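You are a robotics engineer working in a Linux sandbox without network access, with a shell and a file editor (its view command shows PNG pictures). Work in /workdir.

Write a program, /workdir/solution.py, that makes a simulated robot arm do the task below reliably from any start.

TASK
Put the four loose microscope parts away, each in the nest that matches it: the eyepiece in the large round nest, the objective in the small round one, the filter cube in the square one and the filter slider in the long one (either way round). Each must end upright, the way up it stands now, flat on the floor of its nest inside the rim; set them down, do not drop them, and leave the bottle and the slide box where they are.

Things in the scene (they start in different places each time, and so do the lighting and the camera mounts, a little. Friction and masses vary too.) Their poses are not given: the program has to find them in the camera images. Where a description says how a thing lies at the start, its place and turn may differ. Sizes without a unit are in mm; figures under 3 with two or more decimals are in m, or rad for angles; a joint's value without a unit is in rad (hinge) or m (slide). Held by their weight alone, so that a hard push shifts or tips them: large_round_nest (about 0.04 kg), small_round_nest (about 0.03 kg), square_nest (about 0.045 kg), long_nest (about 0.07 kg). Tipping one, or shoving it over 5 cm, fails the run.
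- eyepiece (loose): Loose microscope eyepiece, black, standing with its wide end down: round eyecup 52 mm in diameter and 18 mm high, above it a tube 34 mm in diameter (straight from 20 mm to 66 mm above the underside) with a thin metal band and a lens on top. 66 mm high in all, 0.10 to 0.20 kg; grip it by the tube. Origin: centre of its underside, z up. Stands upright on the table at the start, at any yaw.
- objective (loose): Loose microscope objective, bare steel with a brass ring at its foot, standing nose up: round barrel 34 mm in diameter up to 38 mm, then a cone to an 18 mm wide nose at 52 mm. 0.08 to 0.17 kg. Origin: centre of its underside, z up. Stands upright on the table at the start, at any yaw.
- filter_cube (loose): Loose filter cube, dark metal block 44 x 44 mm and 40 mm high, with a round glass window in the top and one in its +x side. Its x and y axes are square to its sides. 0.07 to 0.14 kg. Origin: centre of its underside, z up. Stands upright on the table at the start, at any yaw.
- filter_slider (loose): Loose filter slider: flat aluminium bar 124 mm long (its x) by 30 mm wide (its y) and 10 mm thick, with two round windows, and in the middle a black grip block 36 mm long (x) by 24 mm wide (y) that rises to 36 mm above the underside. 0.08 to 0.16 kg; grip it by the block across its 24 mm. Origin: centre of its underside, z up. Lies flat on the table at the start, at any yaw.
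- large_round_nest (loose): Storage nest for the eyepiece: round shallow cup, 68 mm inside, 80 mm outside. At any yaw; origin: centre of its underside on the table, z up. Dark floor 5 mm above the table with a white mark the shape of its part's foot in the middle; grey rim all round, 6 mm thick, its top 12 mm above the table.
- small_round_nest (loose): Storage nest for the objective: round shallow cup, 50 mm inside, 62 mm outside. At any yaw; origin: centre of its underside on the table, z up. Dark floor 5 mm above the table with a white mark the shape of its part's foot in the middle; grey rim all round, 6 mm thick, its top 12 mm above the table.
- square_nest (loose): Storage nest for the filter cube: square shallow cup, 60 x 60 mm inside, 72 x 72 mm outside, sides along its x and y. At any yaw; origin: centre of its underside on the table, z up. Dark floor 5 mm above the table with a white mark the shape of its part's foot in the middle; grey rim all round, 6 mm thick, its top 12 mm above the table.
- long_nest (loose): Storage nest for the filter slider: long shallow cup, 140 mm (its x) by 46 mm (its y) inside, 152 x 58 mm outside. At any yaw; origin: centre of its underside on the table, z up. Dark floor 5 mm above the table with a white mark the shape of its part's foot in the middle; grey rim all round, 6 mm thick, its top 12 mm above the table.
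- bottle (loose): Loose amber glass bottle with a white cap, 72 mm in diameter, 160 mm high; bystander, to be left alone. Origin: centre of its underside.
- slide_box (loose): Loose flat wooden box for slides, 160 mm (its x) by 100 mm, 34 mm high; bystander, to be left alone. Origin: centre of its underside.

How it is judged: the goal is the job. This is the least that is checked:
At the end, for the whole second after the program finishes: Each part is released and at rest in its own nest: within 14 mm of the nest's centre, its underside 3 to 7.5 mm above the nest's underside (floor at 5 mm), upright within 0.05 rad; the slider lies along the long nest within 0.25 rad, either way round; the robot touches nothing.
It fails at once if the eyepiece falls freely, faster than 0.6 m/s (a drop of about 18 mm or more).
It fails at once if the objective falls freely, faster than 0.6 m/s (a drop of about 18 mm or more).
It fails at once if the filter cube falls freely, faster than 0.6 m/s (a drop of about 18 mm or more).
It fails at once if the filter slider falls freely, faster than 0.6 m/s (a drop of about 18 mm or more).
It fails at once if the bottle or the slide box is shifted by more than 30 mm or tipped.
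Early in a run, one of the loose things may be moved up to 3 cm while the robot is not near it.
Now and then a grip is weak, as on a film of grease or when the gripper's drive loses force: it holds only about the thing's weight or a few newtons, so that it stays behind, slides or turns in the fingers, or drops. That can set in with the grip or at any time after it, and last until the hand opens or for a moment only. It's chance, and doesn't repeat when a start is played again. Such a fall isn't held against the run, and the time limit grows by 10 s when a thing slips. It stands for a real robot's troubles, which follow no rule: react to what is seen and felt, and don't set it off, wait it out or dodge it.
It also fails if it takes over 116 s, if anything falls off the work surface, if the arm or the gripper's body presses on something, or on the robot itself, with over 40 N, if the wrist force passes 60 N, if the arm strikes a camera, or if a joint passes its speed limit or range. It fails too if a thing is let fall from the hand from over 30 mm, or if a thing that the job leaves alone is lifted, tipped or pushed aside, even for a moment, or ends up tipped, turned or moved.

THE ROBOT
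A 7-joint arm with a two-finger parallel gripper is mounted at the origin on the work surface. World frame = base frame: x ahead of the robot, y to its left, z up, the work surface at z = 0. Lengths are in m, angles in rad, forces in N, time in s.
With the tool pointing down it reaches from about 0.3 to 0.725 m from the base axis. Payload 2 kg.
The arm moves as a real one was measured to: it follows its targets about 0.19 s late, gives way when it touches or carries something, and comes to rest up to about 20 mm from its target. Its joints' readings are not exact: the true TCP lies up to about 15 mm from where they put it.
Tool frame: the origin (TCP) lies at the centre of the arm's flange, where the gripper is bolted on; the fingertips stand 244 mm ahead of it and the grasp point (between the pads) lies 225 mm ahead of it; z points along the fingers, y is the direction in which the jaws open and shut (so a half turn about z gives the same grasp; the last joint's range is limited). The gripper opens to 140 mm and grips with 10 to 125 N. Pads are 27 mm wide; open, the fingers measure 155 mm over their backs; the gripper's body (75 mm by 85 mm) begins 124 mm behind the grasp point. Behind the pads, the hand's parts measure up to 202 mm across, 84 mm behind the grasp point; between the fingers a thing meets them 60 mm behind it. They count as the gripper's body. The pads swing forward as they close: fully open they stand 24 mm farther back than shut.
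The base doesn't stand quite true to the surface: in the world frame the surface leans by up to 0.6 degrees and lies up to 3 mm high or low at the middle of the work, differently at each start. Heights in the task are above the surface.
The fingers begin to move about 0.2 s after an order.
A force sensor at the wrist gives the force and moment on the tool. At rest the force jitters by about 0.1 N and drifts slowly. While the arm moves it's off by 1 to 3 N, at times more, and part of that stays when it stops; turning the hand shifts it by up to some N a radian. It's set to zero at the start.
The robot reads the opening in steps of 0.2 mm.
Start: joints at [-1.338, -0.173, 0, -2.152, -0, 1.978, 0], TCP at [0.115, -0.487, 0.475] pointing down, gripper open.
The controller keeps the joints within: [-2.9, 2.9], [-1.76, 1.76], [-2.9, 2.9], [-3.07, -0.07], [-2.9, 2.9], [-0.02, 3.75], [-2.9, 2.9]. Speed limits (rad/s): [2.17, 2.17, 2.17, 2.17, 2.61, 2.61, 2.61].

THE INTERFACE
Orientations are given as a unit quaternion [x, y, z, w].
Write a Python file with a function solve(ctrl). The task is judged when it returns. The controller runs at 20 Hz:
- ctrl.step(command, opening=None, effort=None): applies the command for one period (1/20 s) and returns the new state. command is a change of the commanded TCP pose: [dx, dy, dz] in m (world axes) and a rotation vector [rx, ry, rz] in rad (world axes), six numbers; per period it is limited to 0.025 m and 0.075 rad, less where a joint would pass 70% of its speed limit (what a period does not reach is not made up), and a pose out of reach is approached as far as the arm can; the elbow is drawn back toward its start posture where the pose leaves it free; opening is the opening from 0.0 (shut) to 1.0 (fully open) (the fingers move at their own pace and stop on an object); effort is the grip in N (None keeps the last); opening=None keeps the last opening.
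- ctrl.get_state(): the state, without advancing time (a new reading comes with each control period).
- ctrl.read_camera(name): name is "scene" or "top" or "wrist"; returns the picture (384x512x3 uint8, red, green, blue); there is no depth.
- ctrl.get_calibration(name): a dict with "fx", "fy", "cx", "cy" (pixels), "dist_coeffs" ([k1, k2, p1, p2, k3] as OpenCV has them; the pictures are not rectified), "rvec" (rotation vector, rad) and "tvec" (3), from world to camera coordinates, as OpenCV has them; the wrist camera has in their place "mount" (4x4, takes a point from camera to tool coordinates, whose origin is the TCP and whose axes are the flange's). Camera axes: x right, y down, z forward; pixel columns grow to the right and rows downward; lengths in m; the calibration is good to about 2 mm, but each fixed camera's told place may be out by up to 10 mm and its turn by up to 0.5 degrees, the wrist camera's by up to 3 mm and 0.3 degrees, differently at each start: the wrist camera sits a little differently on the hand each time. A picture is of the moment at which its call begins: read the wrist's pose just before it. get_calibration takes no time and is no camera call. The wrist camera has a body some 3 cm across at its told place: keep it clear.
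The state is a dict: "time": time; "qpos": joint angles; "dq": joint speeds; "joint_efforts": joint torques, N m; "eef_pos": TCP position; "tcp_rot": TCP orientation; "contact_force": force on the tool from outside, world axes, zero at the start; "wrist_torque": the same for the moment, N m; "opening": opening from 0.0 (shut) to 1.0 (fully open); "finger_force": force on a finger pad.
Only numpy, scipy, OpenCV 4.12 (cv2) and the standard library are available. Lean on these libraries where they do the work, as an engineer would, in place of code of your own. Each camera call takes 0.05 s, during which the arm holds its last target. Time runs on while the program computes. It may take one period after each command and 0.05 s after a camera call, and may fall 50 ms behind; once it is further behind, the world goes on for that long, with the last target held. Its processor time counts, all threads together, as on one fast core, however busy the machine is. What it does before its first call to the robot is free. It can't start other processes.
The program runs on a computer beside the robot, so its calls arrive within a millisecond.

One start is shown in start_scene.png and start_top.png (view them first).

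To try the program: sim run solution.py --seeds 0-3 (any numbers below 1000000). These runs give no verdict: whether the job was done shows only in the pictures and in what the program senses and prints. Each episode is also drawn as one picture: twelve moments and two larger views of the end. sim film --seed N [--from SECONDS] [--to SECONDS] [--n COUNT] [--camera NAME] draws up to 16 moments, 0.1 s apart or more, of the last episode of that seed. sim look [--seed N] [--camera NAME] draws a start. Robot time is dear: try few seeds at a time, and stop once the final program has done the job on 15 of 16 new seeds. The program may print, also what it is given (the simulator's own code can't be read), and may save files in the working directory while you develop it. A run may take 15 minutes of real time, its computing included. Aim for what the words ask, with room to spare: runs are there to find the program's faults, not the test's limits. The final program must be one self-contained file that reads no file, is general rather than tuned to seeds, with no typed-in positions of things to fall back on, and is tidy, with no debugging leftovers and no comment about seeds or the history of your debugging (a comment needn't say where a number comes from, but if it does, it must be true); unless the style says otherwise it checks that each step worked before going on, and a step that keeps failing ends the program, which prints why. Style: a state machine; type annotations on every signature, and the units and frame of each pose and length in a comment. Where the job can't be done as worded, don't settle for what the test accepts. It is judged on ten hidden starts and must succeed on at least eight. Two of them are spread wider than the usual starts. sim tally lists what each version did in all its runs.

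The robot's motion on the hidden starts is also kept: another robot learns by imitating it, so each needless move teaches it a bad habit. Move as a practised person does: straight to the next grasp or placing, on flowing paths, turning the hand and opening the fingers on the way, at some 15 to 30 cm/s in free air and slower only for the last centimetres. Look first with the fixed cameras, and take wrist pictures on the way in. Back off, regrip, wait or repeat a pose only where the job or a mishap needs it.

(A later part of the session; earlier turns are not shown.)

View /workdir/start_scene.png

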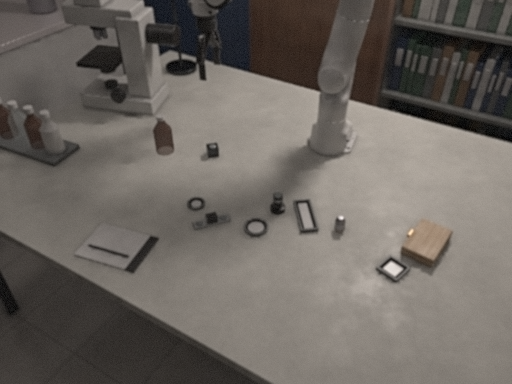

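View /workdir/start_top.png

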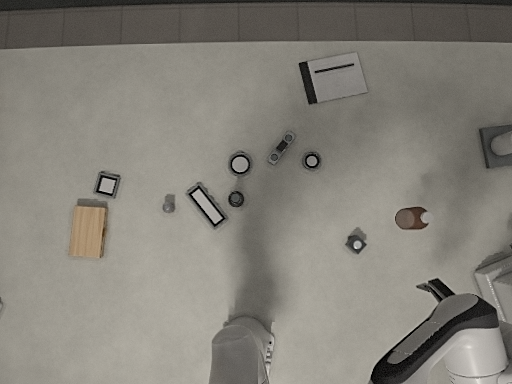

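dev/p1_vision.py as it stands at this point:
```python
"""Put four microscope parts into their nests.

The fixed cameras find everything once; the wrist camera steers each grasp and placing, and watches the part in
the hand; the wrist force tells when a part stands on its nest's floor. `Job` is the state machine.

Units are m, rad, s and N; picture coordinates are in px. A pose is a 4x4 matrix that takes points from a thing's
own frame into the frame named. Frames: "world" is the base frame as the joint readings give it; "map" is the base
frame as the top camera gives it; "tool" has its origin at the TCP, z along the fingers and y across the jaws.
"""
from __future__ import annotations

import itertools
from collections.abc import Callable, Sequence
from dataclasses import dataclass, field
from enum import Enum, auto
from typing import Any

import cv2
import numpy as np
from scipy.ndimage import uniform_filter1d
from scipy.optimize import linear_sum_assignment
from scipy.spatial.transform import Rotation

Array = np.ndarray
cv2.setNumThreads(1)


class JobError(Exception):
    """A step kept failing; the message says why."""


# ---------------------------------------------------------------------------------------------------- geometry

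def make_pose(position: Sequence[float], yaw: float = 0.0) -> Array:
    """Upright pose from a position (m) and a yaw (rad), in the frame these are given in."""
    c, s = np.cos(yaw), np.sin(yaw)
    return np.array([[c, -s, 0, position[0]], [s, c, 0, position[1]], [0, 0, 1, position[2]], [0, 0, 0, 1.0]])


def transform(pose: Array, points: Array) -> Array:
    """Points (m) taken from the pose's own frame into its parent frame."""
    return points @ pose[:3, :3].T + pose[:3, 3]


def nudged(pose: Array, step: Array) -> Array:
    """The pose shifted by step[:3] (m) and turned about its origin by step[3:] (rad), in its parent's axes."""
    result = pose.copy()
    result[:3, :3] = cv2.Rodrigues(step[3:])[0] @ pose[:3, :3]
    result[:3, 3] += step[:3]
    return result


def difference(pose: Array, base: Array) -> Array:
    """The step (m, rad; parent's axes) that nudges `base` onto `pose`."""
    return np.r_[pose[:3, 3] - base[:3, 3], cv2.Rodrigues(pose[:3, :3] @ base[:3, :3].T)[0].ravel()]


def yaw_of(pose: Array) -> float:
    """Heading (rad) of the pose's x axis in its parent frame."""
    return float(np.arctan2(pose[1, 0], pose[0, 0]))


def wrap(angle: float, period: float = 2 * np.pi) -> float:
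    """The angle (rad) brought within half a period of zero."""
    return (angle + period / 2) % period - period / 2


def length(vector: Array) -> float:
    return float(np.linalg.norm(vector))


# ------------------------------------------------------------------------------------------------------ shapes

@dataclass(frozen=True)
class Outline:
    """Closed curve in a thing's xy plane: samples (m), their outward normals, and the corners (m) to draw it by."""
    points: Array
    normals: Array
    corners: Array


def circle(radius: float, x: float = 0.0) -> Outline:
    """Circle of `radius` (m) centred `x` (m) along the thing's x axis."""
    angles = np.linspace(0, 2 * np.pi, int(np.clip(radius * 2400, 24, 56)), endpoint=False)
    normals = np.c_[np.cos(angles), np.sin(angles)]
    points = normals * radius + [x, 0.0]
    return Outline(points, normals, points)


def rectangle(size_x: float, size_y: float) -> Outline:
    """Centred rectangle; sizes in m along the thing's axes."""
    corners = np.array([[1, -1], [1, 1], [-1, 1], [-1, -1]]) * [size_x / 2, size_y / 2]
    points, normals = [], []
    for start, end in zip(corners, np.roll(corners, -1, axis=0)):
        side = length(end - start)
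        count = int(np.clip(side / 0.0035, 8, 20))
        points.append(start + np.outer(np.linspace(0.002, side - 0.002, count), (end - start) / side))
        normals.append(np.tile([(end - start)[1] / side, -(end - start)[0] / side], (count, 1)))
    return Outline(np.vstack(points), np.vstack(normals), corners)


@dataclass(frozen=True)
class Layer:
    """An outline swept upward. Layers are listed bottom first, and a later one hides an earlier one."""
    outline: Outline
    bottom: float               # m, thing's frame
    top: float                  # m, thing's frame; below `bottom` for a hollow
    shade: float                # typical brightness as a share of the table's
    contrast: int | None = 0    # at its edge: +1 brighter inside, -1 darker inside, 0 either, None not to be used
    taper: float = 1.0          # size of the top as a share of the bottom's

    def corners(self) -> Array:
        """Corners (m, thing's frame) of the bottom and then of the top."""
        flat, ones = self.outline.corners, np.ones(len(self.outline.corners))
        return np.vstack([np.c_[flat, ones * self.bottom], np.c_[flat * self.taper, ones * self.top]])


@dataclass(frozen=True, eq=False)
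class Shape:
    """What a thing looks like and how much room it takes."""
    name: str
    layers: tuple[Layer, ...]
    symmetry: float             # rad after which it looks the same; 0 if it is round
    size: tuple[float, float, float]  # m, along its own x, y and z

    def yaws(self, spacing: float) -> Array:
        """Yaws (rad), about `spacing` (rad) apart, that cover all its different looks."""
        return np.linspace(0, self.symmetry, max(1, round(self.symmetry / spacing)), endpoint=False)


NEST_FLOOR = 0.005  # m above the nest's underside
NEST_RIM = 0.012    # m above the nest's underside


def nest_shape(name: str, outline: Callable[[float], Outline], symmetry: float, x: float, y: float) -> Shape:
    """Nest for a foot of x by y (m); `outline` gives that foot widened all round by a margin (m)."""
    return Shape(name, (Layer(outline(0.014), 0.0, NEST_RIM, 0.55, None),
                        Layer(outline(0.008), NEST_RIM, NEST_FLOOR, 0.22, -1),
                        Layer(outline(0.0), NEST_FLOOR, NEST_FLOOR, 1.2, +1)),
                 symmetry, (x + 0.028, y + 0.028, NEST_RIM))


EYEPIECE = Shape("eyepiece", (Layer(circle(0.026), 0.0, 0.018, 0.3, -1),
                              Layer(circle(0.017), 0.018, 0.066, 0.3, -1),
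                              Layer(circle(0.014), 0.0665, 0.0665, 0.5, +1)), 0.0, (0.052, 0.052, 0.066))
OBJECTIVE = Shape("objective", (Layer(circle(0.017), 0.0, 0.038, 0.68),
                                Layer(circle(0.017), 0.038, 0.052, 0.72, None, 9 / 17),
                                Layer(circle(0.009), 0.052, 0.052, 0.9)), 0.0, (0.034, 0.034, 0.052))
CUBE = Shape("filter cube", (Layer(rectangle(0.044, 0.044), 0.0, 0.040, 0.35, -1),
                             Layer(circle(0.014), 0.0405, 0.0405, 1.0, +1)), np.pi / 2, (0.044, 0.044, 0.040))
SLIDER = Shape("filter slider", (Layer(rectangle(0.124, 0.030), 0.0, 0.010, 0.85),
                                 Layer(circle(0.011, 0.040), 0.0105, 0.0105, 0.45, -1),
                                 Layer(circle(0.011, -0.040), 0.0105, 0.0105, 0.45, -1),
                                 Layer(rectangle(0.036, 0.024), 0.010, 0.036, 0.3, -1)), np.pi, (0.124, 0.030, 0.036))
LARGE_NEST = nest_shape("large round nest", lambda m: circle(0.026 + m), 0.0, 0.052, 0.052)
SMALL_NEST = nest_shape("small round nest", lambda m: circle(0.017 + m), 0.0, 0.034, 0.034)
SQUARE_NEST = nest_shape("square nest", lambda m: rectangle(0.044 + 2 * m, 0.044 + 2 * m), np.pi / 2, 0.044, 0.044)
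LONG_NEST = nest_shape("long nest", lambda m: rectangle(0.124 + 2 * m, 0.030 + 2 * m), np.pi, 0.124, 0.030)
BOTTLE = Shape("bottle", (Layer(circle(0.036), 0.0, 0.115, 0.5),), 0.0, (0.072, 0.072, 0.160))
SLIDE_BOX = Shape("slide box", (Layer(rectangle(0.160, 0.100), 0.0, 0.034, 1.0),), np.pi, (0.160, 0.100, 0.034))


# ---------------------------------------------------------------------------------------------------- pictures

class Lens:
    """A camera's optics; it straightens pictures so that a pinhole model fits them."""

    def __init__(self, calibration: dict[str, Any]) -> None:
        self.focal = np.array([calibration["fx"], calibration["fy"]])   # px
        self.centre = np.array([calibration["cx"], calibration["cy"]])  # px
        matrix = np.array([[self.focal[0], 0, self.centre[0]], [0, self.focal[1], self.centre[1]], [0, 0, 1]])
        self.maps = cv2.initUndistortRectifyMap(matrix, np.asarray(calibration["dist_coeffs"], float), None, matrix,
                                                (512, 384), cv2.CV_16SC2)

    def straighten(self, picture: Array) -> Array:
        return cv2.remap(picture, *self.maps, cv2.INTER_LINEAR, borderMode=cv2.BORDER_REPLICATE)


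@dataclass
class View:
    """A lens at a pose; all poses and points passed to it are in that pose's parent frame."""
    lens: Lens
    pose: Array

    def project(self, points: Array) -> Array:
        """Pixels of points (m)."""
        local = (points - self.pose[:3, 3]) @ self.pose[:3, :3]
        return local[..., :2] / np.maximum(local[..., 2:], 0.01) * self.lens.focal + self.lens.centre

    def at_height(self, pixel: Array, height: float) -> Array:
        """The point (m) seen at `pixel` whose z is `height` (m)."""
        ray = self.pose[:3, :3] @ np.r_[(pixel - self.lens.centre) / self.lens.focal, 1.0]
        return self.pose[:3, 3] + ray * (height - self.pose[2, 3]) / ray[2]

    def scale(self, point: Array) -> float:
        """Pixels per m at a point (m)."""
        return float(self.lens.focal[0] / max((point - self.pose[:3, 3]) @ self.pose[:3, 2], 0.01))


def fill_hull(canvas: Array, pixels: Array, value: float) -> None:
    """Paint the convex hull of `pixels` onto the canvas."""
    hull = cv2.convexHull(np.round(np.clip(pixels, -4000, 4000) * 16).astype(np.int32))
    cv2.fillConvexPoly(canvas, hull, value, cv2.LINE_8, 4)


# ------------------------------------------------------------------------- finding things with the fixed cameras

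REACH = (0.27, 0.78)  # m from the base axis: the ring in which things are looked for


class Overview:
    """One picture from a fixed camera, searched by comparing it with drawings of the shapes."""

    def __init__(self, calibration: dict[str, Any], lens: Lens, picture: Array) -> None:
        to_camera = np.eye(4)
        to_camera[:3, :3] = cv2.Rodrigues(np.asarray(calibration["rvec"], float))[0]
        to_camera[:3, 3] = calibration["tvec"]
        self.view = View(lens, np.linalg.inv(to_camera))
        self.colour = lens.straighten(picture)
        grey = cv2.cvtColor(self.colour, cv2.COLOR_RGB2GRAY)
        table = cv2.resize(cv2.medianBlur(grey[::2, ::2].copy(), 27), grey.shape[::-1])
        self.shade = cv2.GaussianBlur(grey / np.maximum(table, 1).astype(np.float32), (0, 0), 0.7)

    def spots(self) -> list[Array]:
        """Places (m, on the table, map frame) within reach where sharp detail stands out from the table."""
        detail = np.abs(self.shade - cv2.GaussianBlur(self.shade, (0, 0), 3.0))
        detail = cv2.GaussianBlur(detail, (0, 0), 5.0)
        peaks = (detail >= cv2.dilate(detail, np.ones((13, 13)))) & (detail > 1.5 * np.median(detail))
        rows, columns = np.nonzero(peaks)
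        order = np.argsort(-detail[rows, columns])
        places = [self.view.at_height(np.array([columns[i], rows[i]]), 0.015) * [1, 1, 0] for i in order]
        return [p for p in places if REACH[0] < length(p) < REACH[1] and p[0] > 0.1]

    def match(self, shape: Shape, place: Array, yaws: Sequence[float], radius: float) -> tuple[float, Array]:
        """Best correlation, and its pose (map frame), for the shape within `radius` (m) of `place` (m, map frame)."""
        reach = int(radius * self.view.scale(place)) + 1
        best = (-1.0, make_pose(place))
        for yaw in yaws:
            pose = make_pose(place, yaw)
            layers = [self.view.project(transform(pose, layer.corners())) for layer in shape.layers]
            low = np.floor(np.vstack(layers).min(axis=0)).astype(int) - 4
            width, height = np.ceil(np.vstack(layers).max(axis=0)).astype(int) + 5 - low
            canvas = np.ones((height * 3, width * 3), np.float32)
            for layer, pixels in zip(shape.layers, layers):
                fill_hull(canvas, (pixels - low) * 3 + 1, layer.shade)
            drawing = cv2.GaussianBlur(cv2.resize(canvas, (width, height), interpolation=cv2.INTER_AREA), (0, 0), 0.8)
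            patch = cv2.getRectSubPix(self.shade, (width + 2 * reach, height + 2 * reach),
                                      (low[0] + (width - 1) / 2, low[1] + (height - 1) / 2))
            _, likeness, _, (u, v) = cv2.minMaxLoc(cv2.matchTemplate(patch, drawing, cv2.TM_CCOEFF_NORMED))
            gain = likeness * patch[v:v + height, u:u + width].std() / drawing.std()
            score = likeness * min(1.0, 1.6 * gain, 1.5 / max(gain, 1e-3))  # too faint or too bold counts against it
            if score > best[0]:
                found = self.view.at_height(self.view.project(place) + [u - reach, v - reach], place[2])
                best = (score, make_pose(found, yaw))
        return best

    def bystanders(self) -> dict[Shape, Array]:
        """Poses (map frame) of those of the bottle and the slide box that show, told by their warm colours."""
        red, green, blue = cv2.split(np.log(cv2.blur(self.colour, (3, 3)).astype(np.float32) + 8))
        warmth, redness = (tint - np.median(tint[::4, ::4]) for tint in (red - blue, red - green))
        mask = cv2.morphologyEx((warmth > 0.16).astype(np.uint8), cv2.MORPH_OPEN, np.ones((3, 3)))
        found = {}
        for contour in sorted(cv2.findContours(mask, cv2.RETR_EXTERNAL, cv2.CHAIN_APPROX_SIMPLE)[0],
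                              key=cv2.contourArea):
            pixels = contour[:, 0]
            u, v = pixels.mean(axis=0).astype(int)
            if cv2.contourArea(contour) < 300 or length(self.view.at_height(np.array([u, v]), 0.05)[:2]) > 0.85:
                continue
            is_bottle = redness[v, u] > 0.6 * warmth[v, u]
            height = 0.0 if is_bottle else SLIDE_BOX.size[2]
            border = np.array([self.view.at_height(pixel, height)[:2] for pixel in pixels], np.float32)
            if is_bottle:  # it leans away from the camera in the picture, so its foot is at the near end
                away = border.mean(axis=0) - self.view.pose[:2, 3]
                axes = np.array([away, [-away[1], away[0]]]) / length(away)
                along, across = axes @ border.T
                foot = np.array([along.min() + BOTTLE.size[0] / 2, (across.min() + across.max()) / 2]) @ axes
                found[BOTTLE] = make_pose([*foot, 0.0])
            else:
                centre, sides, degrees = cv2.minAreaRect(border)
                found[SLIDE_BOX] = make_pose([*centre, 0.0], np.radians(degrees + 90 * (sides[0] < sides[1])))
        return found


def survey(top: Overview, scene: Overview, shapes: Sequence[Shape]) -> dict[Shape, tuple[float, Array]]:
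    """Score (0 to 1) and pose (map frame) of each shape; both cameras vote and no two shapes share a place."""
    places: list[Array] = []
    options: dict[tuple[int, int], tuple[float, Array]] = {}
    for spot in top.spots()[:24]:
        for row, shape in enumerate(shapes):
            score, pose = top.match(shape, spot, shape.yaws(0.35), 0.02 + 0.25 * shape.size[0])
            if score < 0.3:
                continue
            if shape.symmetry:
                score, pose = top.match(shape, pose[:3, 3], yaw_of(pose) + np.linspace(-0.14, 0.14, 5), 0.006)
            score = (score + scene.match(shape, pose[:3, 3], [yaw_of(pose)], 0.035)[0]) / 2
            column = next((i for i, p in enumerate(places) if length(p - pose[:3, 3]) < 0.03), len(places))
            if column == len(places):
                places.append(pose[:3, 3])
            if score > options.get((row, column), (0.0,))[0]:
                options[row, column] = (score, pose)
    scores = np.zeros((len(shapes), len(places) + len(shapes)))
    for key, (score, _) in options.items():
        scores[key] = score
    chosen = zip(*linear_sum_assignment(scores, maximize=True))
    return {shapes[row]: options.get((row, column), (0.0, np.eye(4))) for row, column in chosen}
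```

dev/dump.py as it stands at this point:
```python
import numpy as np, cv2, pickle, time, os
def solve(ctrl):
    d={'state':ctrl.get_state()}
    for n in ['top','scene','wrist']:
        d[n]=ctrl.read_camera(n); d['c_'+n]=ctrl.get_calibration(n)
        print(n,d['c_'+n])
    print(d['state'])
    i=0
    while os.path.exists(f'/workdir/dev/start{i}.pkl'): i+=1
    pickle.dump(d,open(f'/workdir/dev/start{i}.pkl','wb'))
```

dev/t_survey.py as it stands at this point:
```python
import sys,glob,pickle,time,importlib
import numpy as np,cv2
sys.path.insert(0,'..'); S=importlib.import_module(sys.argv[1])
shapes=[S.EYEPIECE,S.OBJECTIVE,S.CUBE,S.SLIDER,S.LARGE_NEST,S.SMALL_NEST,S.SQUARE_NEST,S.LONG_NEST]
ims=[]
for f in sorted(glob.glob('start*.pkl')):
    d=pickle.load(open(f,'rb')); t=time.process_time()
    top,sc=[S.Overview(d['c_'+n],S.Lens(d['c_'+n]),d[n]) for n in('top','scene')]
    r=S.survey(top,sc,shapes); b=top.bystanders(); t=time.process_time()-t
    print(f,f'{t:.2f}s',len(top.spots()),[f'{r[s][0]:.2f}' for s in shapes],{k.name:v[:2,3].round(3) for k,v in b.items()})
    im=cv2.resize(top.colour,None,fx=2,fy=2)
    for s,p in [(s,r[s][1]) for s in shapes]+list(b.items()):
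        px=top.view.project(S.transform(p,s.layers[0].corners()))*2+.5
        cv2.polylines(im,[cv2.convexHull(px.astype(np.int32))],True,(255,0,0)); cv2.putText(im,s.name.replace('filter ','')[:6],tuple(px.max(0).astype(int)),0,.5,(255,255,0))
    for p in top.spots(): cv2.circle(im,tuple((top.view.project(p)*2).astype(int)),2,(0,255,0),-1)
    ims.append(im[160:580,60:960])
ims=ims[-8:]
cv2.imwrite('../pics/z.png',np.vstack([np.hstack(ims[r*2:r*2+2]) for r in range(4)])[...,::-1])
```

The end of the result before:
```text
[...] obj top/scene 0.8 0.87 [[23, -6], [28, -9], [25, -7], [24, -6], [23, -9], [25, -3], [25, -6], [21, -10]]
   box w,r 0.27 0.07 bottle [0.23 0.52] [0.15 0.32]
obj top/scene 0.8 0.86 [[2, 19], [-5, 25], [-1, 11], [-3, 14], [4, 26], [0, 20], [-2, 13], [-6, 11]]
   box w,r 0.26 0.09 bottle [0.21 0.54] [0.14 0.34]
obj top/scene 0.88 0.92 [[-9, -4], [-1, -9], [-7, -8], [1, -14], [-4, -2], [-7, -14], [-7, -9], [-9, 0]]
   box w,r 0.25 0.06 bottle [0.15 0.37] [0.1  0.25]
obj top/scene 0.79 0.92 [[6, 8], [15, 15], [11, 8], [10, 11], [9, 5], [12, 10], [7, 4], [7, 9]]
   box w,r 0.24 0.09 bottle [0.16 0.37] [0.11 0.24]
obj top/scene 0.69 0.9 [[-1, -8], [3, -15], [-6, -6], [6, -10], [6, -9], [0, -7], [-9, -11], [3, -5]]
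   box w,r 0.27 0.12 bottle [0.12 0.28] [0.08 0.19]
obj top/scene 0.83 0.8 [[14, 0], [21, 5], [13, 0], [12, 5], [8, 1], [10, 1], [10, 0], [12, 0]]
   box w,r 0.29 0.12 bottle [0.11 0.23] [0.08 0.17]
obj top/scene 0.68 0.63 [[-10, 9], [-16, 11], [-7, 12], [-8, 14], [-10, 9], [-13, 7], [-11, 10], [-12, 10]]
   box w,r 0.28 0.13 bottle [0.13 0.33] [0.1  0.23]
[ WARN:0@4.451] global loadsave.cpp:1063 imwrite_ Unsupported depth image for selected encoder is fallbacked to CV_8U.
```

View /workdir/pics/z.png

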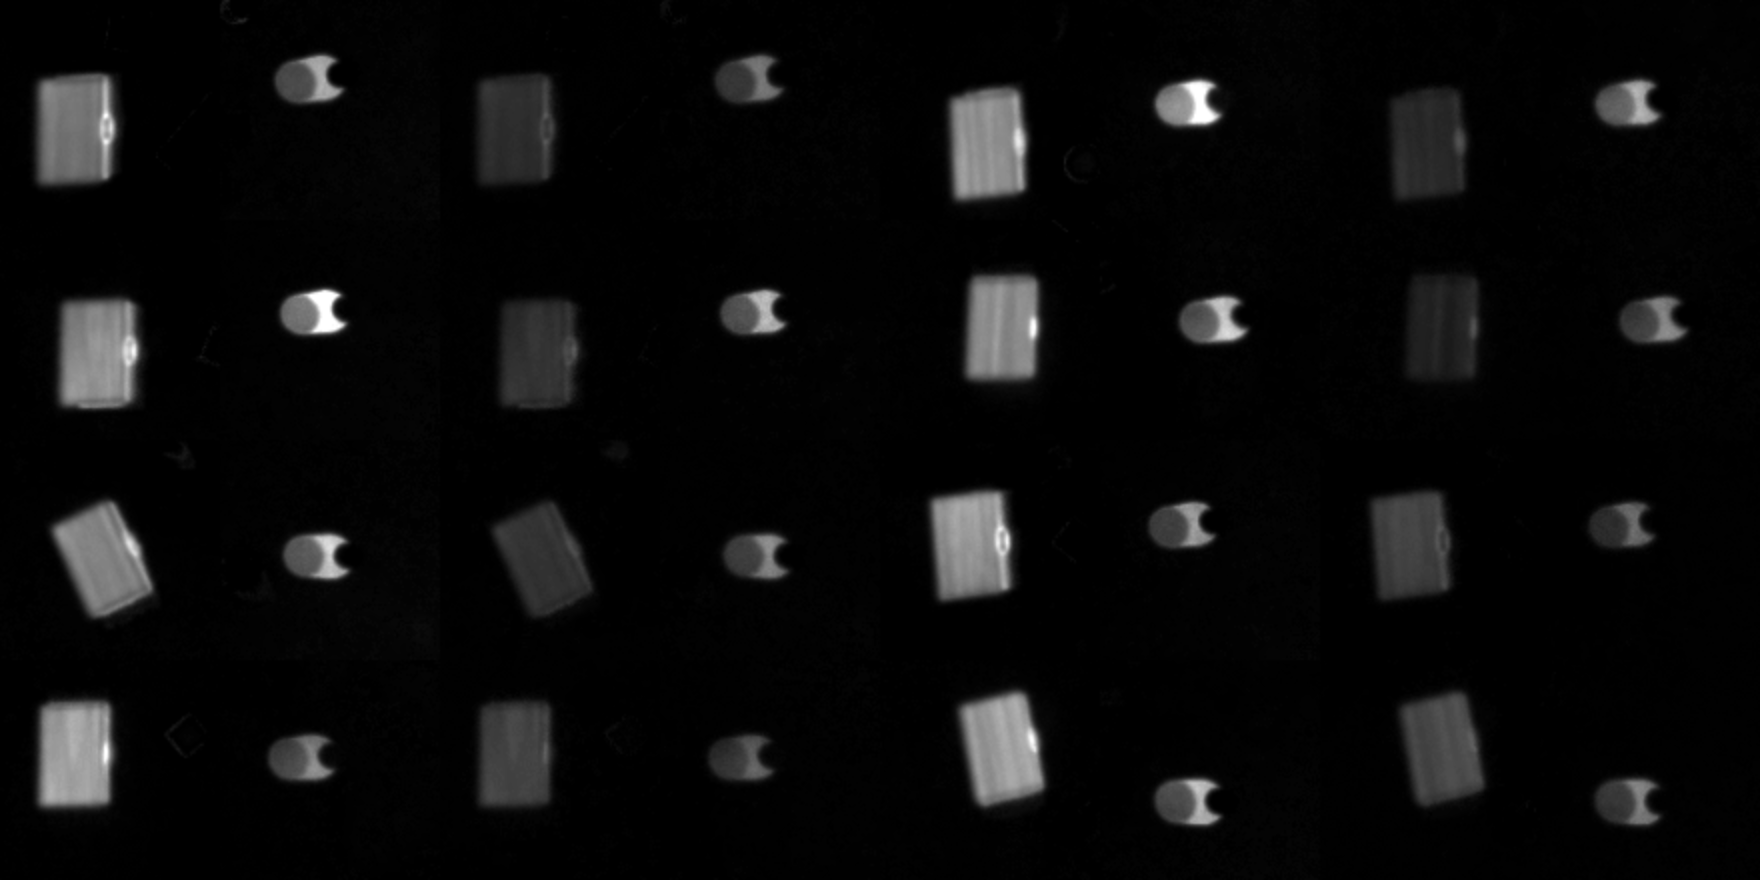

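```bash
cd /workdir/dev; python3 - <<'E'
s=open('p1_vision.py').read()
s=s.replace("warmth > 0.16","warmth > 0.07").replace("is_bottle = redness[v, u] > 0.6 * warmth[v, u]","is_bottle = redness[v, u] > 0.55 * warmth[v, u]")
a=s.index("def survey(")
s=s[:a]+'''def survey(top: Overview, scene: Overview, shapes: Sequence[Shape]) -> dict[Shape, Array]:
    """Pose (map frame) of each shape that is found; both cameras vote and no two shapes share a place."""
    places: list[Array] = []
    options: dict[tuple[int, int], tuple[float, Array, Array]] = {}
    for spot in top.spots()[:28]:
        for row, shape in enumerate(shapes):
            score, pose = top.match(shape, spot, shape.yaws(0.35), 0.02 + 0.25 * shape.size[0])
            if score < (0.3 if shape is OBJECTIVE else 0.5):
                continue
            if shape.symmetry:
                score, pose = top.match(shape, pose[:3, 3], yaw_of(pose) + np.linspace(-0.14, 0.14, 5), 0.006)
            side_score, side_pose = scene.match(shape, pose[:3, 3], [yaw_of(pose)], 0.035)
            column = next((i for i, p in enumerate(places) if length(p - pose[:3, 3]) < 0.03), len(places))
            if column == len(places):
                places.append(pose[:3, 3])
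            if (score + side_score) / 2 > options.get((row, column), (0.0,))[0]:
                options[row, column] = ((score + side_score) / 2, pose, side_pose)
    scores = np.zeros((len(shapes), len(places) + len(shapes)))
    for key, option in options.items():
        scores[key] = option[0]
    chosen = {shapes[row]: options[row, column][1:]
              for row, column in zip(*linear_sum_assignment(scores, maximize=True)) if scores[row, column] > 0.45}
    if OBJECTIVE in chosen:  # from above its steel blends with its shadow, so the side view gets half the say
        offset = np.median([(pose - side_pose)[:3, 3] for pose, side_pose in chosen.values()], axis=0)
        pose, side_pose = chosen[OBJECTIVE]
        pose[:3, 3] = (pose[:3, 3] + side_pose[:3, 3] + offset) / 2
    return {shape: pose for shape, (pose, _) in chosen.items()}

'''
open('p1_vision.py','w').write(s)
E
cat > p2_wrist.py <<'E'

# ------------------------------------------------------------------------ measuring things with the wrist camera

MAX_GAP = 0.140        # m between the pads when fully open
PAD_HALF_WIDTH = 0.0135  # m, tool x
PAD_THICKNESS = 0.0075   # m, tool y
PAD_LENGTH = 0.065       # m, tool z
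TIP = 0.244              # m from the TCP to the shut fingertips, tool z


def tip_reach(gap: float) -> float:
    """Tool z (m) of the fingertips at a gap (m): they swing on 100 mm links and lose 24 mm when fully open."""
    return TIP - 0.0999 + float(np.sqrt(0.01 - (gap / 2 - 0.0049) ** 2))


@dataclass
class Edges:
    """Samples of edges in a thing's own frame: points (m), unit directions across the edge, and contrasts."""
    points: Array
    outward: Array
    contrast: Array


def visible_edges(shape: Shape, view: View, pose: Array) -> Edges:
    """The edges that the shape, at `pose` in the view's frame, shows to the camera."""
    eye = (view.pose[:3, 3] - pose[:3, 3]) @ pose[:3, :3]
    points, outward, contrast = np.zeros((0, 3)), np.zeros((0, 3)), np.zeros(0)
    for layer in shape.layers:
        if len(points) and layer.top > layer.bottom and layer.taper == 1.0:
            hull = cv2.convexHull(view.project(transform(pose, layer.corners())).astype(np.float32))
            clear = [cv2.pointPolygonTest(hull, pixel, True) < -1.5
                     for pixel in view.project(transform(pose, points)).tolist()]
            points, outward, contrast = points[clear], outward[clear], contrast[clear]
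        if layer.contrast is None:
            continue
        flat, normals = layer.outline.points, layer.outline.normals
        facing = np.einsum("ij,ij->i", eye[:2] - flat, normals)  # positive where the wall's outside faces the camera
        heights, signs = np.full(len(flat), layer.top), np.full(len(flat), layer.contrast)
        if layer.top < layer.bottom:  # a hollow's near rim hides its floor's edge
            heights[facing > 0] = layer.bottom
        elif layer.top > layer.bottom:  # a wall in sight blurs the contrast at its top, and shows its foot
            signs[facing > 0] = 0
            foot = (facing * (layer.top - layer.bottom) > 0.003 * eye[2]) & (layer.bottom == 0)
            flat, normals = np.vstack([flat, flat[foot]]), np.vstack([normals, normals[foot]])
            heights, signs = np.r_[heights, np.zeros(foot.sum())], np.r_[signs, np.zeros(foot.sum())]
        points = np.vstack([points, np.c_[flat, heights]])
        outward = np.vstack([outward, np.c_[normals, np.zeros(len(flat))]])
        contrast = np.r_[contrast, signs]
    return Edges(points, outward, contrast)


@dataclass
class Fit:
    """A measured pose, how well it is known, and how much of the thing was seen."""
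    pose: Array
    information: Array  # 6x6 inverse covariance of a nudge (m, rad)
    support: float      # share of the edge samples in sight at which the picture has an edge
    seen: float         # share of the edge samples that are in sight


class CloseUp:
    """One wrist picture, searched for the edges of known shapes."""
    FAINT, STRONG = 0.02, 0.05  # steps of log brightness per px

    def __init__(self, lens: Lens, picture: Array) -> None:
        grey = cv2.cvtColor(lens.straighten(picture), cv2.COLOR_RGB2GRAY).astype(np.float32)
        self.level = cv2.GaussianBlur(np.log(grey + 0.25 * grey[::4, ::4].mean()), (0, 0), 0.8)
        self.hidden = np.zeros(grey.shape, np.uint8)
        cv2.rectangle(self.hidden, (0, 0), (511, 383), 1, 7)

    def hide(self, pixels: Array) -> None:
        """Ignore the convex hull of `pixels` and a small border round it."""
        fill_hull(self.hidden, pixels, 1)
        cv2.polylines(self.hidden, [cv2.convexHull(np.clip(pixels, -4000, 4000).astype(np.int32))], True, 1, 5)

    def hide_hand(self, view: View, gap: float) -> None:
        """Ignore the fingers and their links; the view is in the tool frame and `gap` in m."""
        tip, inner = tip_reach(gap), gap / 2
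        root = tip - PAD_LENGTH
        pad = list(itertools.product((-PAD_HALF_WIDTH, PAD_HALF_WIDTH), (inner, inner + PAD_THICKNESS), (tip, root)))
        links = [(x, y, z) for x in (-0.019, 0.019) for y, z in
                 ((inner + 0.006, root + 0.004), (inner + 0.05, root + 0.004), (0.12, 0.1), (0.004, 0.075))]
        for solid, side in itertools.product((pad, links), (1, -1)):
            self.hide(view.project(np.array(solid) * [1, side, 1]))

    def hide_thing(self, shape: Shape, view: View, pose: Array) -> None:
        """Ignore a thing at `pose` in the view's frame."""
        for layer in shape.layers:
            self.hide(view.project(transform(pose, layer.corners())))

    def in_sight(self, pixels: Array) -> Array:
        u, v = np.clip(np.round(pixels), 0, (511, 383)).astype(int).T
        return self.hidden[v, u] == 0

    @staticmethod
    def trace(edges: Edges, view: View, pose: Array) -> tuple[Array, Array]:
        """Pixels of the edge samples and the unit outward normals of the edges there."""
        pixels = view.project(transform(pose, edges.points))
        along = np.cross([0.0, 0.0, 1.0], edges.outward) + edges.outward[:, 2:] * [0.0, 1.0, 0.0]
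        tangents = view.project(transform(pose, edges.points + 1e-4 * along)) - pixels
        normals = tangents[:, ::-1] * [1, -1] / (np.linalg.norm(tangents, axis=1, keepdims=True) + 1e-12)
        across = view.project(transform(pose, edges.points + 1e-4 * edges.outward)) - pixels
        return pixels, normals * np.sign(np.einsum("ij,ij->i", normals, across))[:, None]

    def search(self, shape: Shape, view: View, pose: Array, radius: float, yaws: Sequence[float]) -> Array:
        """Rough pose of the shape within `radius` (m) of `pose` (world frame), trying it at each of `yaws` (rad)."""
        reach = min(int(radius * view.scale(pose[:3, 3]) / 2), 110)  # the search runs at half size
        border = 2 * reach + 1
        slope_u, slope_v = (cv2.Sobel(self.level, cv2.CV_32F, *axis, scale=1 / 8)[::2, ::2] for axis in ((1, 0), (0, 1)))
        hidden = self.hidden[::2, ::2] > 0
        slope = np.hypot(slope_u, slope_v) + 1e-6
        weight = np.where(hidden, 0, np.clip(slope / self.STRONG - 0.2, 0, 1))
        votes = {}
        for sector in range(12):
            angle = sector * np.pi / 6
            inward = -(slope_u * np.cos(angle) + slope_v * np.sin(angle)) / slope
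            vote = cv2.blur(cv2.dilate((weight * np.clip(inward * 4 - 2.8, 0, 1)).astype(np.float32), np.ones((2, 2))),
                            (2, 2), anchor=(0, 0))
            vote[hidden] = 0.3
            votes[sector] = cv2.copyMakeBorder(vote, border, border, border, border, cv2.BORDER_CONSTANT, value=0.3)
        best = (-1.0, pose)
        for yaw in yaws:
            turned = make_pose(pose[:3, 3], yaw)
            edges = visible_edges(shape, view, turned)
            pixels, normals = self.trace(edges, view, turned)
            corners = np.clip(np.round(pixels / 2).astype(int) + border - reach, 0, (256 + border, 192 + border))
            sectors = np.round(np.arctan2(normals[:, 1], normals[:, 0]) * 6 / np.pi).astype(int)
            total = np.zeros((border, border), np.float32)
            for (u, v), sector, contrast in zip(corners.tolist(), sectors.tolist(), edges.contrast.tolist()):
                window = np.s_[v:v + border, u:u + border]
                brighter, darker = votes[sector % 12][window], votes[(sector + 6) % 12][window]
                total += brighter if contrast > 0 else darker if contrast < 0 else np.maximum(brighter, darker)
            _, score, _, place = cv2.minMaxLoc(total / len(pixels))
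            if score > best[0]:
                middle = pose[:3, 3] + [0, 0, edges.points[:, 2].mean()]
                found = view.at_height(view.project(middle) + 2 * (np.array(place) - reach), middle[2])
                best = (score, make_pose(pose[:3, 3] + found - middle, yaw))
        return best[1]

    def fit(self, edges: Edges, view: View, pose: Array, spread: Sequence[float],
            reaches: Sequence[int] = (6, 4, 3, 2)) -> Fit:
        """Pull `pose` (view's frame) onto the picture's edges, looking `reaches` (px) to each side, pass by pass.

        `spread` is how far off the pose may be along (m) and about (rad) the axes of the view's frame.
        """
        start, prior = pose, np.diag(np.asarray(spread, float) ** -2.0)
        information, support, seen = np.zeros((6, 6)), 0.0, 0.0
        for reach in reaches:
            pixels, normals = self.trace(edges, view, pose)
            usable = self.in_sight(pixels)
            seen = float(usable.mean())
            if usable.sum() < 15:
                return Fit(pose, information, 0.0, seen)
            offsets = np.arange(-reach - 1, reach + 1.5, 0.5)
            lines = (pixels[:, None] + normals[:, None] * offsets[:, None]).astype(np.float32)
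            profiles = cv2.remap(self.level, lines, None, cv2.INTER_LINEAR, borderMode=cv2.BORDER_REPLICATE)
            steps, offsets = profiles[:, :-2] - profiles[:, 2:], offsets[1:-1]
            steps = np.where(edges.contrast[:, None] == 0, np.abs(steps), steps * edges.contrast[:, None])
            before, here, after = steps[:, :-2], steps[:, 1:-1], steps[:, 2:]
            merit = np.where((here >= before) & (here > after), np.sqrt(np.maximum(here, 0)), 0)
            pick = np.arange(len(pixels)), np.argmax(merit * np.exp(-(offsets[1:-1] / reach) ** 2), axis=1)
            bend = np.minimum(before[pick] - 2 * here[pick] + after[pick], -1e-6)
            misses = offsets[1:-1][pick[1]] + np.clip(0.25 * (before[pick] - after[pick]) / bend, -0.3, 0.3)
            strength = merit[pick] ** 2 * usable
            sharp = np.clip((strength - self.FAINT / 2) / self.STRONG, 0, 1)
            arms = edges.points @ pose[:3, :3].T
            shifts = np.stack([np.einsum("ij,ij->i", view.project(arms + pose[:3, 3] + 1e-5 * axis) - pixels, normals)
                               for axis in np.eye(3)], axis=1) / 1e-5
            jacobian, step = np.c_[shifts, np.cross(arms, shifts)], np.zeros(6)
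            for softness in (0.5 * reach, 0.35 * reach, 0.25 * reach):
                weights = sharp / (1 + ((misses - jacobian @ step) / softness) ** 2)
                information = (jacobian.T * weights) @ jacobian
                step = np.linalg.solve(information + prior,
                                       jacobian.T @ (weights * misses) - prior @ difference(pose, start))
            support = float(((np.abs(misses - jacobian @ step) < 1.0) & (strength > self.FAINT)).sum() / usable.sum())
            pose = nudged(pose, step)
        return Fit(pose, information, support, seen)


def true_mount(lens: Lens, mount: Array, picture: Array, gap: float) -> Array:
    """The wrist camera's pose (tool frame), corrected by where it sees the pads' edges at `gap` (m)."""
    tip, inner, half = tip_reach(gap), gap / 2, PAD_HALF_WIDTH
    runs = [((-half + 0.002, inner, tip), (half - 0.002, inner, tip), (0, -1, 0)),
            ((-half, inner + 0.001, tip), (-half, inner + PAD_THICKNESS - 0.002, tip), (-1, 0, 0)),
            ((-half, inner + PAD_THICKNESS, tip - 0.005), (-half, inner + PAD_THICKNESS, tip - 0.05), (-1, 0, 0)),
            ((half, inner, tip - 0.003), (half, inner, tip - 0.035), (1, 0, 0))]
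    samples = [(np.linspace(start, end, 14) * flip, np.tile(np.array(outward) * flip, (14, 1)),
                np.tile(np.subtract(end, start) * flip, (14, 1)))
               for start, end, outward in runs for flip in ([1, 1, 1], [1, -1, 1])]
    points, outward, along = (np.vstack(column) for column in zip(*samples))
    edges = Edges(points - mount[:3, 3], along / np.linalg.norm(along, axis=1, keepdims=True), outward,
                  -np.ones(len(points)))
    pivot = make_pose(mount[:3, 3])
    fit = CloseUp(lens, picture).fit(edges, View(lens, mount), pivot, [0.003] * 3 + [0.003] * 3, (12, 8, 4, 3, 2))
    return pivot @ np.linalg.inv(fit.pose) @ mount if fit.support > 0.5 else mount

E
python3 - <<'E'
s=open('p2_wrist.py').read()
s=s.replace('''points (m), unit directions across the edge, and contrasts."""
    points: Array
''','''points (m), unit directions along and off the thing, contrasts."""
    points: Array
    along: Array
''').replace("return Edges(points, outward, contrast)","return Edges(points, np.cross([0.0, 0.0, 1.0], outward), outward, contrast)")
s=s.replace("        along = np.cross([0.0, 0.0, 1.0], edges.outward) + edges.outward[:, 2:] * [0.0, 1.0, 0.0]\n","").replace("1e-4 * along)","1e-4 * edges.along)")
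open('p2_wrist.py','w').write(s)
E
cat p1_vision.py p2_wrist.py > vis.py
cat > t3.py <<'E'
import sys,glob,pickle,time
import numpy as np,cv2
import vis as S
from scipy.spatial.transform import Rotation as Ro
np.set_printoptions(precision=2,suppress=True,linewidth=200)
of=S.CloseUp.fit
def fit(self,*a,**k):
    global LF; LF=of(self,*a,**k); return LF
S.CloseUp.fit=fit
for i in range(8):
    d=pickle.load(open(f'start{i}.pkl','rb'));c=d['c_wrist'];L=S.Lens(c)
    m=S.true_mount(L,c['mount'],d['wrist'],.14)
    print(i,S.difference(m,c['mount'])*[1e3,1e3,1e3,57,57,57],LF.support)
d=pickle.load(open(f'start4.pkl','rb'));m=S.true_mount(L,c['mount'],d['wrist'],.14)
shapes=[S.EYEPIECE,S.OBJECTIVE,S.CUBE,S.SLIDER,S.LARGE_NEST,S.SMALL_NEST,S.SQUARE_NEST,S.LONG_NEST]
top,sc=[S.Overview(d['c_'+n],S.Lens(d['c_'+n]),d[n]) for n in('top','scene')]
r=S.survey(top,sc,shapes)
P=pickle.load(open('exp1.pkl','rb'))['pics'];ims={};out={s:[] for s in shapes}
for i,(st,pic) in enumerate(P):
    T=np.eye(4);T[:3,:3]=Ro.from_quat(st['tcp_rot']).as_matrix();T[:3,3]=st['eef_pos']
    cu=S.CloseUp(L,pic);cu.hide_hand(S.View(L,m),st['opening']*.14);v=S.View(L,T@m)
    im=L.straighten(pic);im[cu.hidden>0,2]+=60
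    for s in shapes:
        if cu.in_sight(v.project(S.transform(r[s],S.visible_edges(s,v,r[s]).points))).mean()<.5: continue
        t=time.process_time()
        p=cu.search(s,v,r[s],.055,[S.yaw_of(r[s])]);t1=time.process_time()
        e=S.visible_edges(s,v,p);f=cu.fit(e,v,p,[.02,.02,.015,.01,.01,.1])
        e=S.visible_edges(s,v,f.pose);f=cu.fit(e,v,f.pose,[.02,.02,.015,.01,.01,.1],(3,2))
        dd=S.difference(f.pose,r[s])*[1e3,1e3,1e3,57,57,57]
        out[s].append(f'{i} {dd} sup {f.support:.2f} seen {f.seen:.2f} h {T[2,3]-.244:.3f} {1e3*(t1-t):.0f}+{1e3*(time.process_time()-t1):.0f}ms')
        for u in v.project(S.transform(f.pose,e.points)): cv2.circle(im,tuple(np.round(u).astype(int)),0,(255,0,0))
    ims[i]=im
for s in shapes: print(s.name); print('\n'.join(out[s][::1+len(out[s])//12]))
idx=[2,14,19,26,43,49,57,62,64]
cv2.imwrite('../pics/z.png',np.vstack([np.hstack([ims[i] for i in idx[k*3:k*3+3]]) for k in range(3)])[...,::-1])
E
python3 t3.py
```

View /workdir/pics/z.png

```text
0 [-3.34  0.81  3.44 -0.08  0.01  0.06] 0.625
1 [0. 0. 0. 0. 0. 0.] 0.5
2 [0. 0. 0. 0. 0. 0.] 0.5
3 [0. 0. 0. 0. 0. 0.] 0.5
4 [0. 0. 0. 0. 0. 0.] 0.5
5 [0. 0. 0. 0. 0. 0.] 0.5
6 [0. 0. 0. 0. 0. 0.] 0.5
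7 [0. 0. 0. 0. 0. 0.] 0.5
eyepiece
23 [-9.18 -4.53 -3.1  -0.87 -0.33 -0.24] sup 0.81 seen 1.00 h 0.129 8+4ms
24 [-11.45  -4.    -0.8   -0.64  -0.54   0.17] sup 0.84 seen 1.00 h 0.125 8+4ms
25 [-11.56  -3.77  -1.27  -0.57  -0.35   0.07] sup 0.85 seen 1.00 h 0.125 9+4ms
26 [-11.08  -3.06  -0.28  -0.72  -0.5    0.29] sup 0.86 seen 1.00 h 0.084 8+4ms
27 [-11.11  -2.58   0.77  -0.97  -0.58  -0.02] sup 0.89 seen 0.89 h 0.060 9+5ms
28 [-11.18  -2.75   0.82  -1.2   -0.55  -0.05] sup 0.94 seen 0.85 h 0.059 9+4ms
29 [-11.25  -2.59   0.76  -1.04  -0.39   0.32] sup 0.91 seen 0.82 h 0.059 9+4ms
30 [-11.43  -4.68  -0.25  -0.96  -0.18   0.04] sup 0.83 seen 0.86 h 0.126 7+4ms
31 [-12.89  -4.89   4.26  -1.29  -0.04   0.15] sup 0.78 seen 0.70 h 0.122 8+4ms
objective
63 [22.67 12.69  1.65 -0.18 -0.18 -0.01] sup 0.88 seen 0.76 h 0.129 7+4ms
64 [22.53 12.69 -0.75  0.05 -0.12  0.01] sup 0.89 seen 1.00 h 0.125 8+4ms
filter cube
0 [ -0.4  -10.55 -13.14  -0.03   0.69   0.15] sup 0.92 seen 1.00 h 0.229 13+3ms
2 [ -0.68 -11.7  -10.43  -0.22   0.59   0.05] sup 0.96 seen 0.79 h 0.228 8+4ms
4 [ -0.99 -12.97  -4.94  -0.71   0.07  -1.1 ] sup 0.88 seen 1.00 h 0.233 7+4ms
7 [ -0.81 -10.04  -3.05  -1.18   0.    -0.48] sup 0.97 seen 0.82 h 0.179 8+4ms
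9 [-1.   -7.51 -2.16 -0.99  0.02 -0.49] sup 1.00 seen 1.00 h 0.126 8+4ms
11 [ 0.37 -6.2  -0.25 -1.09 -0.81 -0.35] sup 0.97 seen 1.00 h 0.085 10+4ms
13 [ 0.75 -5.64  0.2  -1.22 -0.91 -0.41] sup 0.90 seen 1.00 h 0.060 9+4ms
15 [ 0.02 -6.61 -1.01 -0.94 -0.59 -0.38] sup 0.93 seen 1.00 h 0.126 8+4ms
17 [ 0.84 -7.67 -1.39 -0.99 -0.06 -0.72] sup 0.99 seen 1.00 h 0.124 9+4ms
19 [ 2.82 -9.28 -3.16 -0.23  0.11 -0.62] sup 0.82 seen 0.98 h 0.128 8+4ms
21 [ 2.29 -9.05 -3.03 -0.38 -0.08 -0.48] sup 0.94 seen 1.00 h 0.133 9+4ms
filter slider
39 [13.5   6.02  3.64 -0.22 -0.24 -0.53] sup 0.68 seen 0.42 h 0.128 8+4ms
45 [13.65  5.92  3.49 -0.68 -0.69 -2.44] sup 0.67 seen 0.65 h 0.126 7+4ms
47 [14.22  7.11  3.09  0.23 -0.8  -2.5 ] sup 0.54 seen 1.00 h 0.134 8+5ms
49 [14.56  4.66  7.58  0.13 -0.43 -1.65] sup 0.55 seen 0.59 h 0.125 8+5ms
51 [13.23  8.25  2.05  0.3  -0.06 -1.86] sup 0.56 seen 0.92 h 0.122 9+5ms
53 [13.68  8.87  6.22  0.31 -0.94 -3.04] sup 0.66 seen 0.94 h 0.127 8+5ms
55 [13.54  9.02  6.78  0.03 -0.67 -2.99] sup 0.69 seen 0.93 h 0.125 9+5ms
57 [12.25  9.48  8.29  0.27 -0.69 -2.86] sup 0.66 seen 0.88 h 0.084 8+4ms
59 [12.45  9.66  7.66  0.13 -0.7  -2.82] sup 0.69 seen 0.88 h 0.084 8+5ms
61 [13.35  9.82  6.04  0.53 -0.49 -3.04] sup 0.70 seen 0.93 h 0.131 9+5ms
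63 [12.2   8.44 -0.25 -0.15 -0.98 -3.62] sup 0.74 seen 0.83 h 0.129 8+5ms
large round nest
22 [ 7.74 -9.79 10.37 -0.6  -0.19 -0.13] sup 0.77 seen 0.81 h 0.137 8+4ms
37 [ 8.61 -3.47 14.51 -0.02  0.04 -0.  ] sup 0.79 seen 1.00 h 0.125 7+4ms
39 [ 9.7   0.62  9.06  0.18 -0.6  -0.02] sup 0.72 seen 0.63 h 0.128 7+4ms
41 [10.75  1.54  4.82  0.22 -0.4   0.04] sup 0.75 seen 0.53 h 0.086 8+3ms
43 [ 6.36  2.55 13.94  0.06 -0.26 -0.01] sup 0.74 seen 0.41 h 0.063 7+3ms
45 [12.87 -1.25 -4.54  0.07  0.12 -0.  ] sup 0.76 seen 0.53 h 0.126 8+4ms
47 [ 8.76  2.16 13.78  0.1   0.09 -0.02] sup 0.63 seen 1.00 h 0.134 8+4ms
small round nest
37 [11.53 -3.47 13.62  0.1  -0.11  0.  ] sup 0.68 seen 1.00 h 0.125 7+3ms
39 [10.28  0.75 14.78 -0.15  0.18 -0.01] sup 0.76 seen 0.90 h 0.128 7+3ms
41 [ 8.94  1.39 16.01 -0.03  0.15  0.  ] sup 0.78 seen 0.79 h 0.086 7+3ms
43 [ 8.43  1.67 15.99 -0.01  0.06 -0.  ] sup 0.77 seen 0.76 h 0.063 7+3ms
45 [ 9.59  1.01 16.03 -0.15  0.31 -0.03] sup 0.78 seen 0.93 h 0.126 7+4ms
47 [10.74  4.84  3.91 -0.07  0.17  0.02] sup 0.71 seen 1.00 h 0.134 7+4ms
53 [12.84  2.99 -9.44  0.19  0.01  0.03] sup 0.62 seen 1.00 h 0.127 8+4ms
55 [12.99  3.94 -5.61  0.31 -0.04  0.06] sup 0.60 seen 1.00 h 0.125 8+4ms
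57 [12.33  4.49 -5.57  0.07 -0.13 -0.02] sup 0.68 seen 1.00 h 0.084 9+4ms
59 [12.21  5.11 -3.65  0.32 -0.22  0.06] sup 0.64 seen 1.00 h 0.084 8+4ms
61 [12.51  3.11 -7.12  0.2  -0.13  0.05] sup 0.67 seen 1.00 h 0.131 8+4ms
square nest
50 [11.3  -1.22 13.8   0.08  0.19  0.33] sup 0.98 seen 0.45 h 0.126 8+4ms
51 [ 6.57 -5.69 28.86  0.11  0.08 -0.19] sup 0.99 seen 0.59 h 0.122 9+4ms
long nest
3 [ -4.57 -11.88  11.62   0.24   0.04  -0.06] sup 0.82 seen 0.98 h 0.232 7+4ms
6 [ -2.94 -10.2   13.41   0.14   0.23  -0.05] sup 0.90 seen 0.72 h 0.220 8+4ms
9 [ 2.12 -8.12  8.22  0.09 -0.42 -0.19] sup 0.83 seen 1.00 h 0.126 8+4ms
12 [ 2.92 -5.87  3.81  0.04 -0.1  -0.05] sup 0.73 seen 0.86 h 0.060 9+4ms
15 [ 2.56 -7.92  8.88  0.05 -0.32 -0.13] sup 0.70 seen 1.00 h 0.126 9+4ms
19 [-1.84 -5.5  17.45  0.04  0.14 -0.12] sup 0.85 seen 0.71 h 0.128 8+4ms
22 [ 4.34 -4.35  9.74 -0.4  -0.15 -0.16] sup 0.83 seen 1.00 h 0.137 8+4ms
25 [ 3.79 -4.01  4.67  0.08 -0.12 -0.2 ] sup 0.76 seen 0.55 h 0.125 8+4ms
33 [ 4.8  -4.58  9.   -0.31 -1.21  0.12] sup 0.79 seen 0.90 h 0.126 8+4ms
36 [ 4.23 -4.42  7.63  0.11 -0.23 -0.35] sup 0.72 seen 0.70 h 0.123 7+4ms
```

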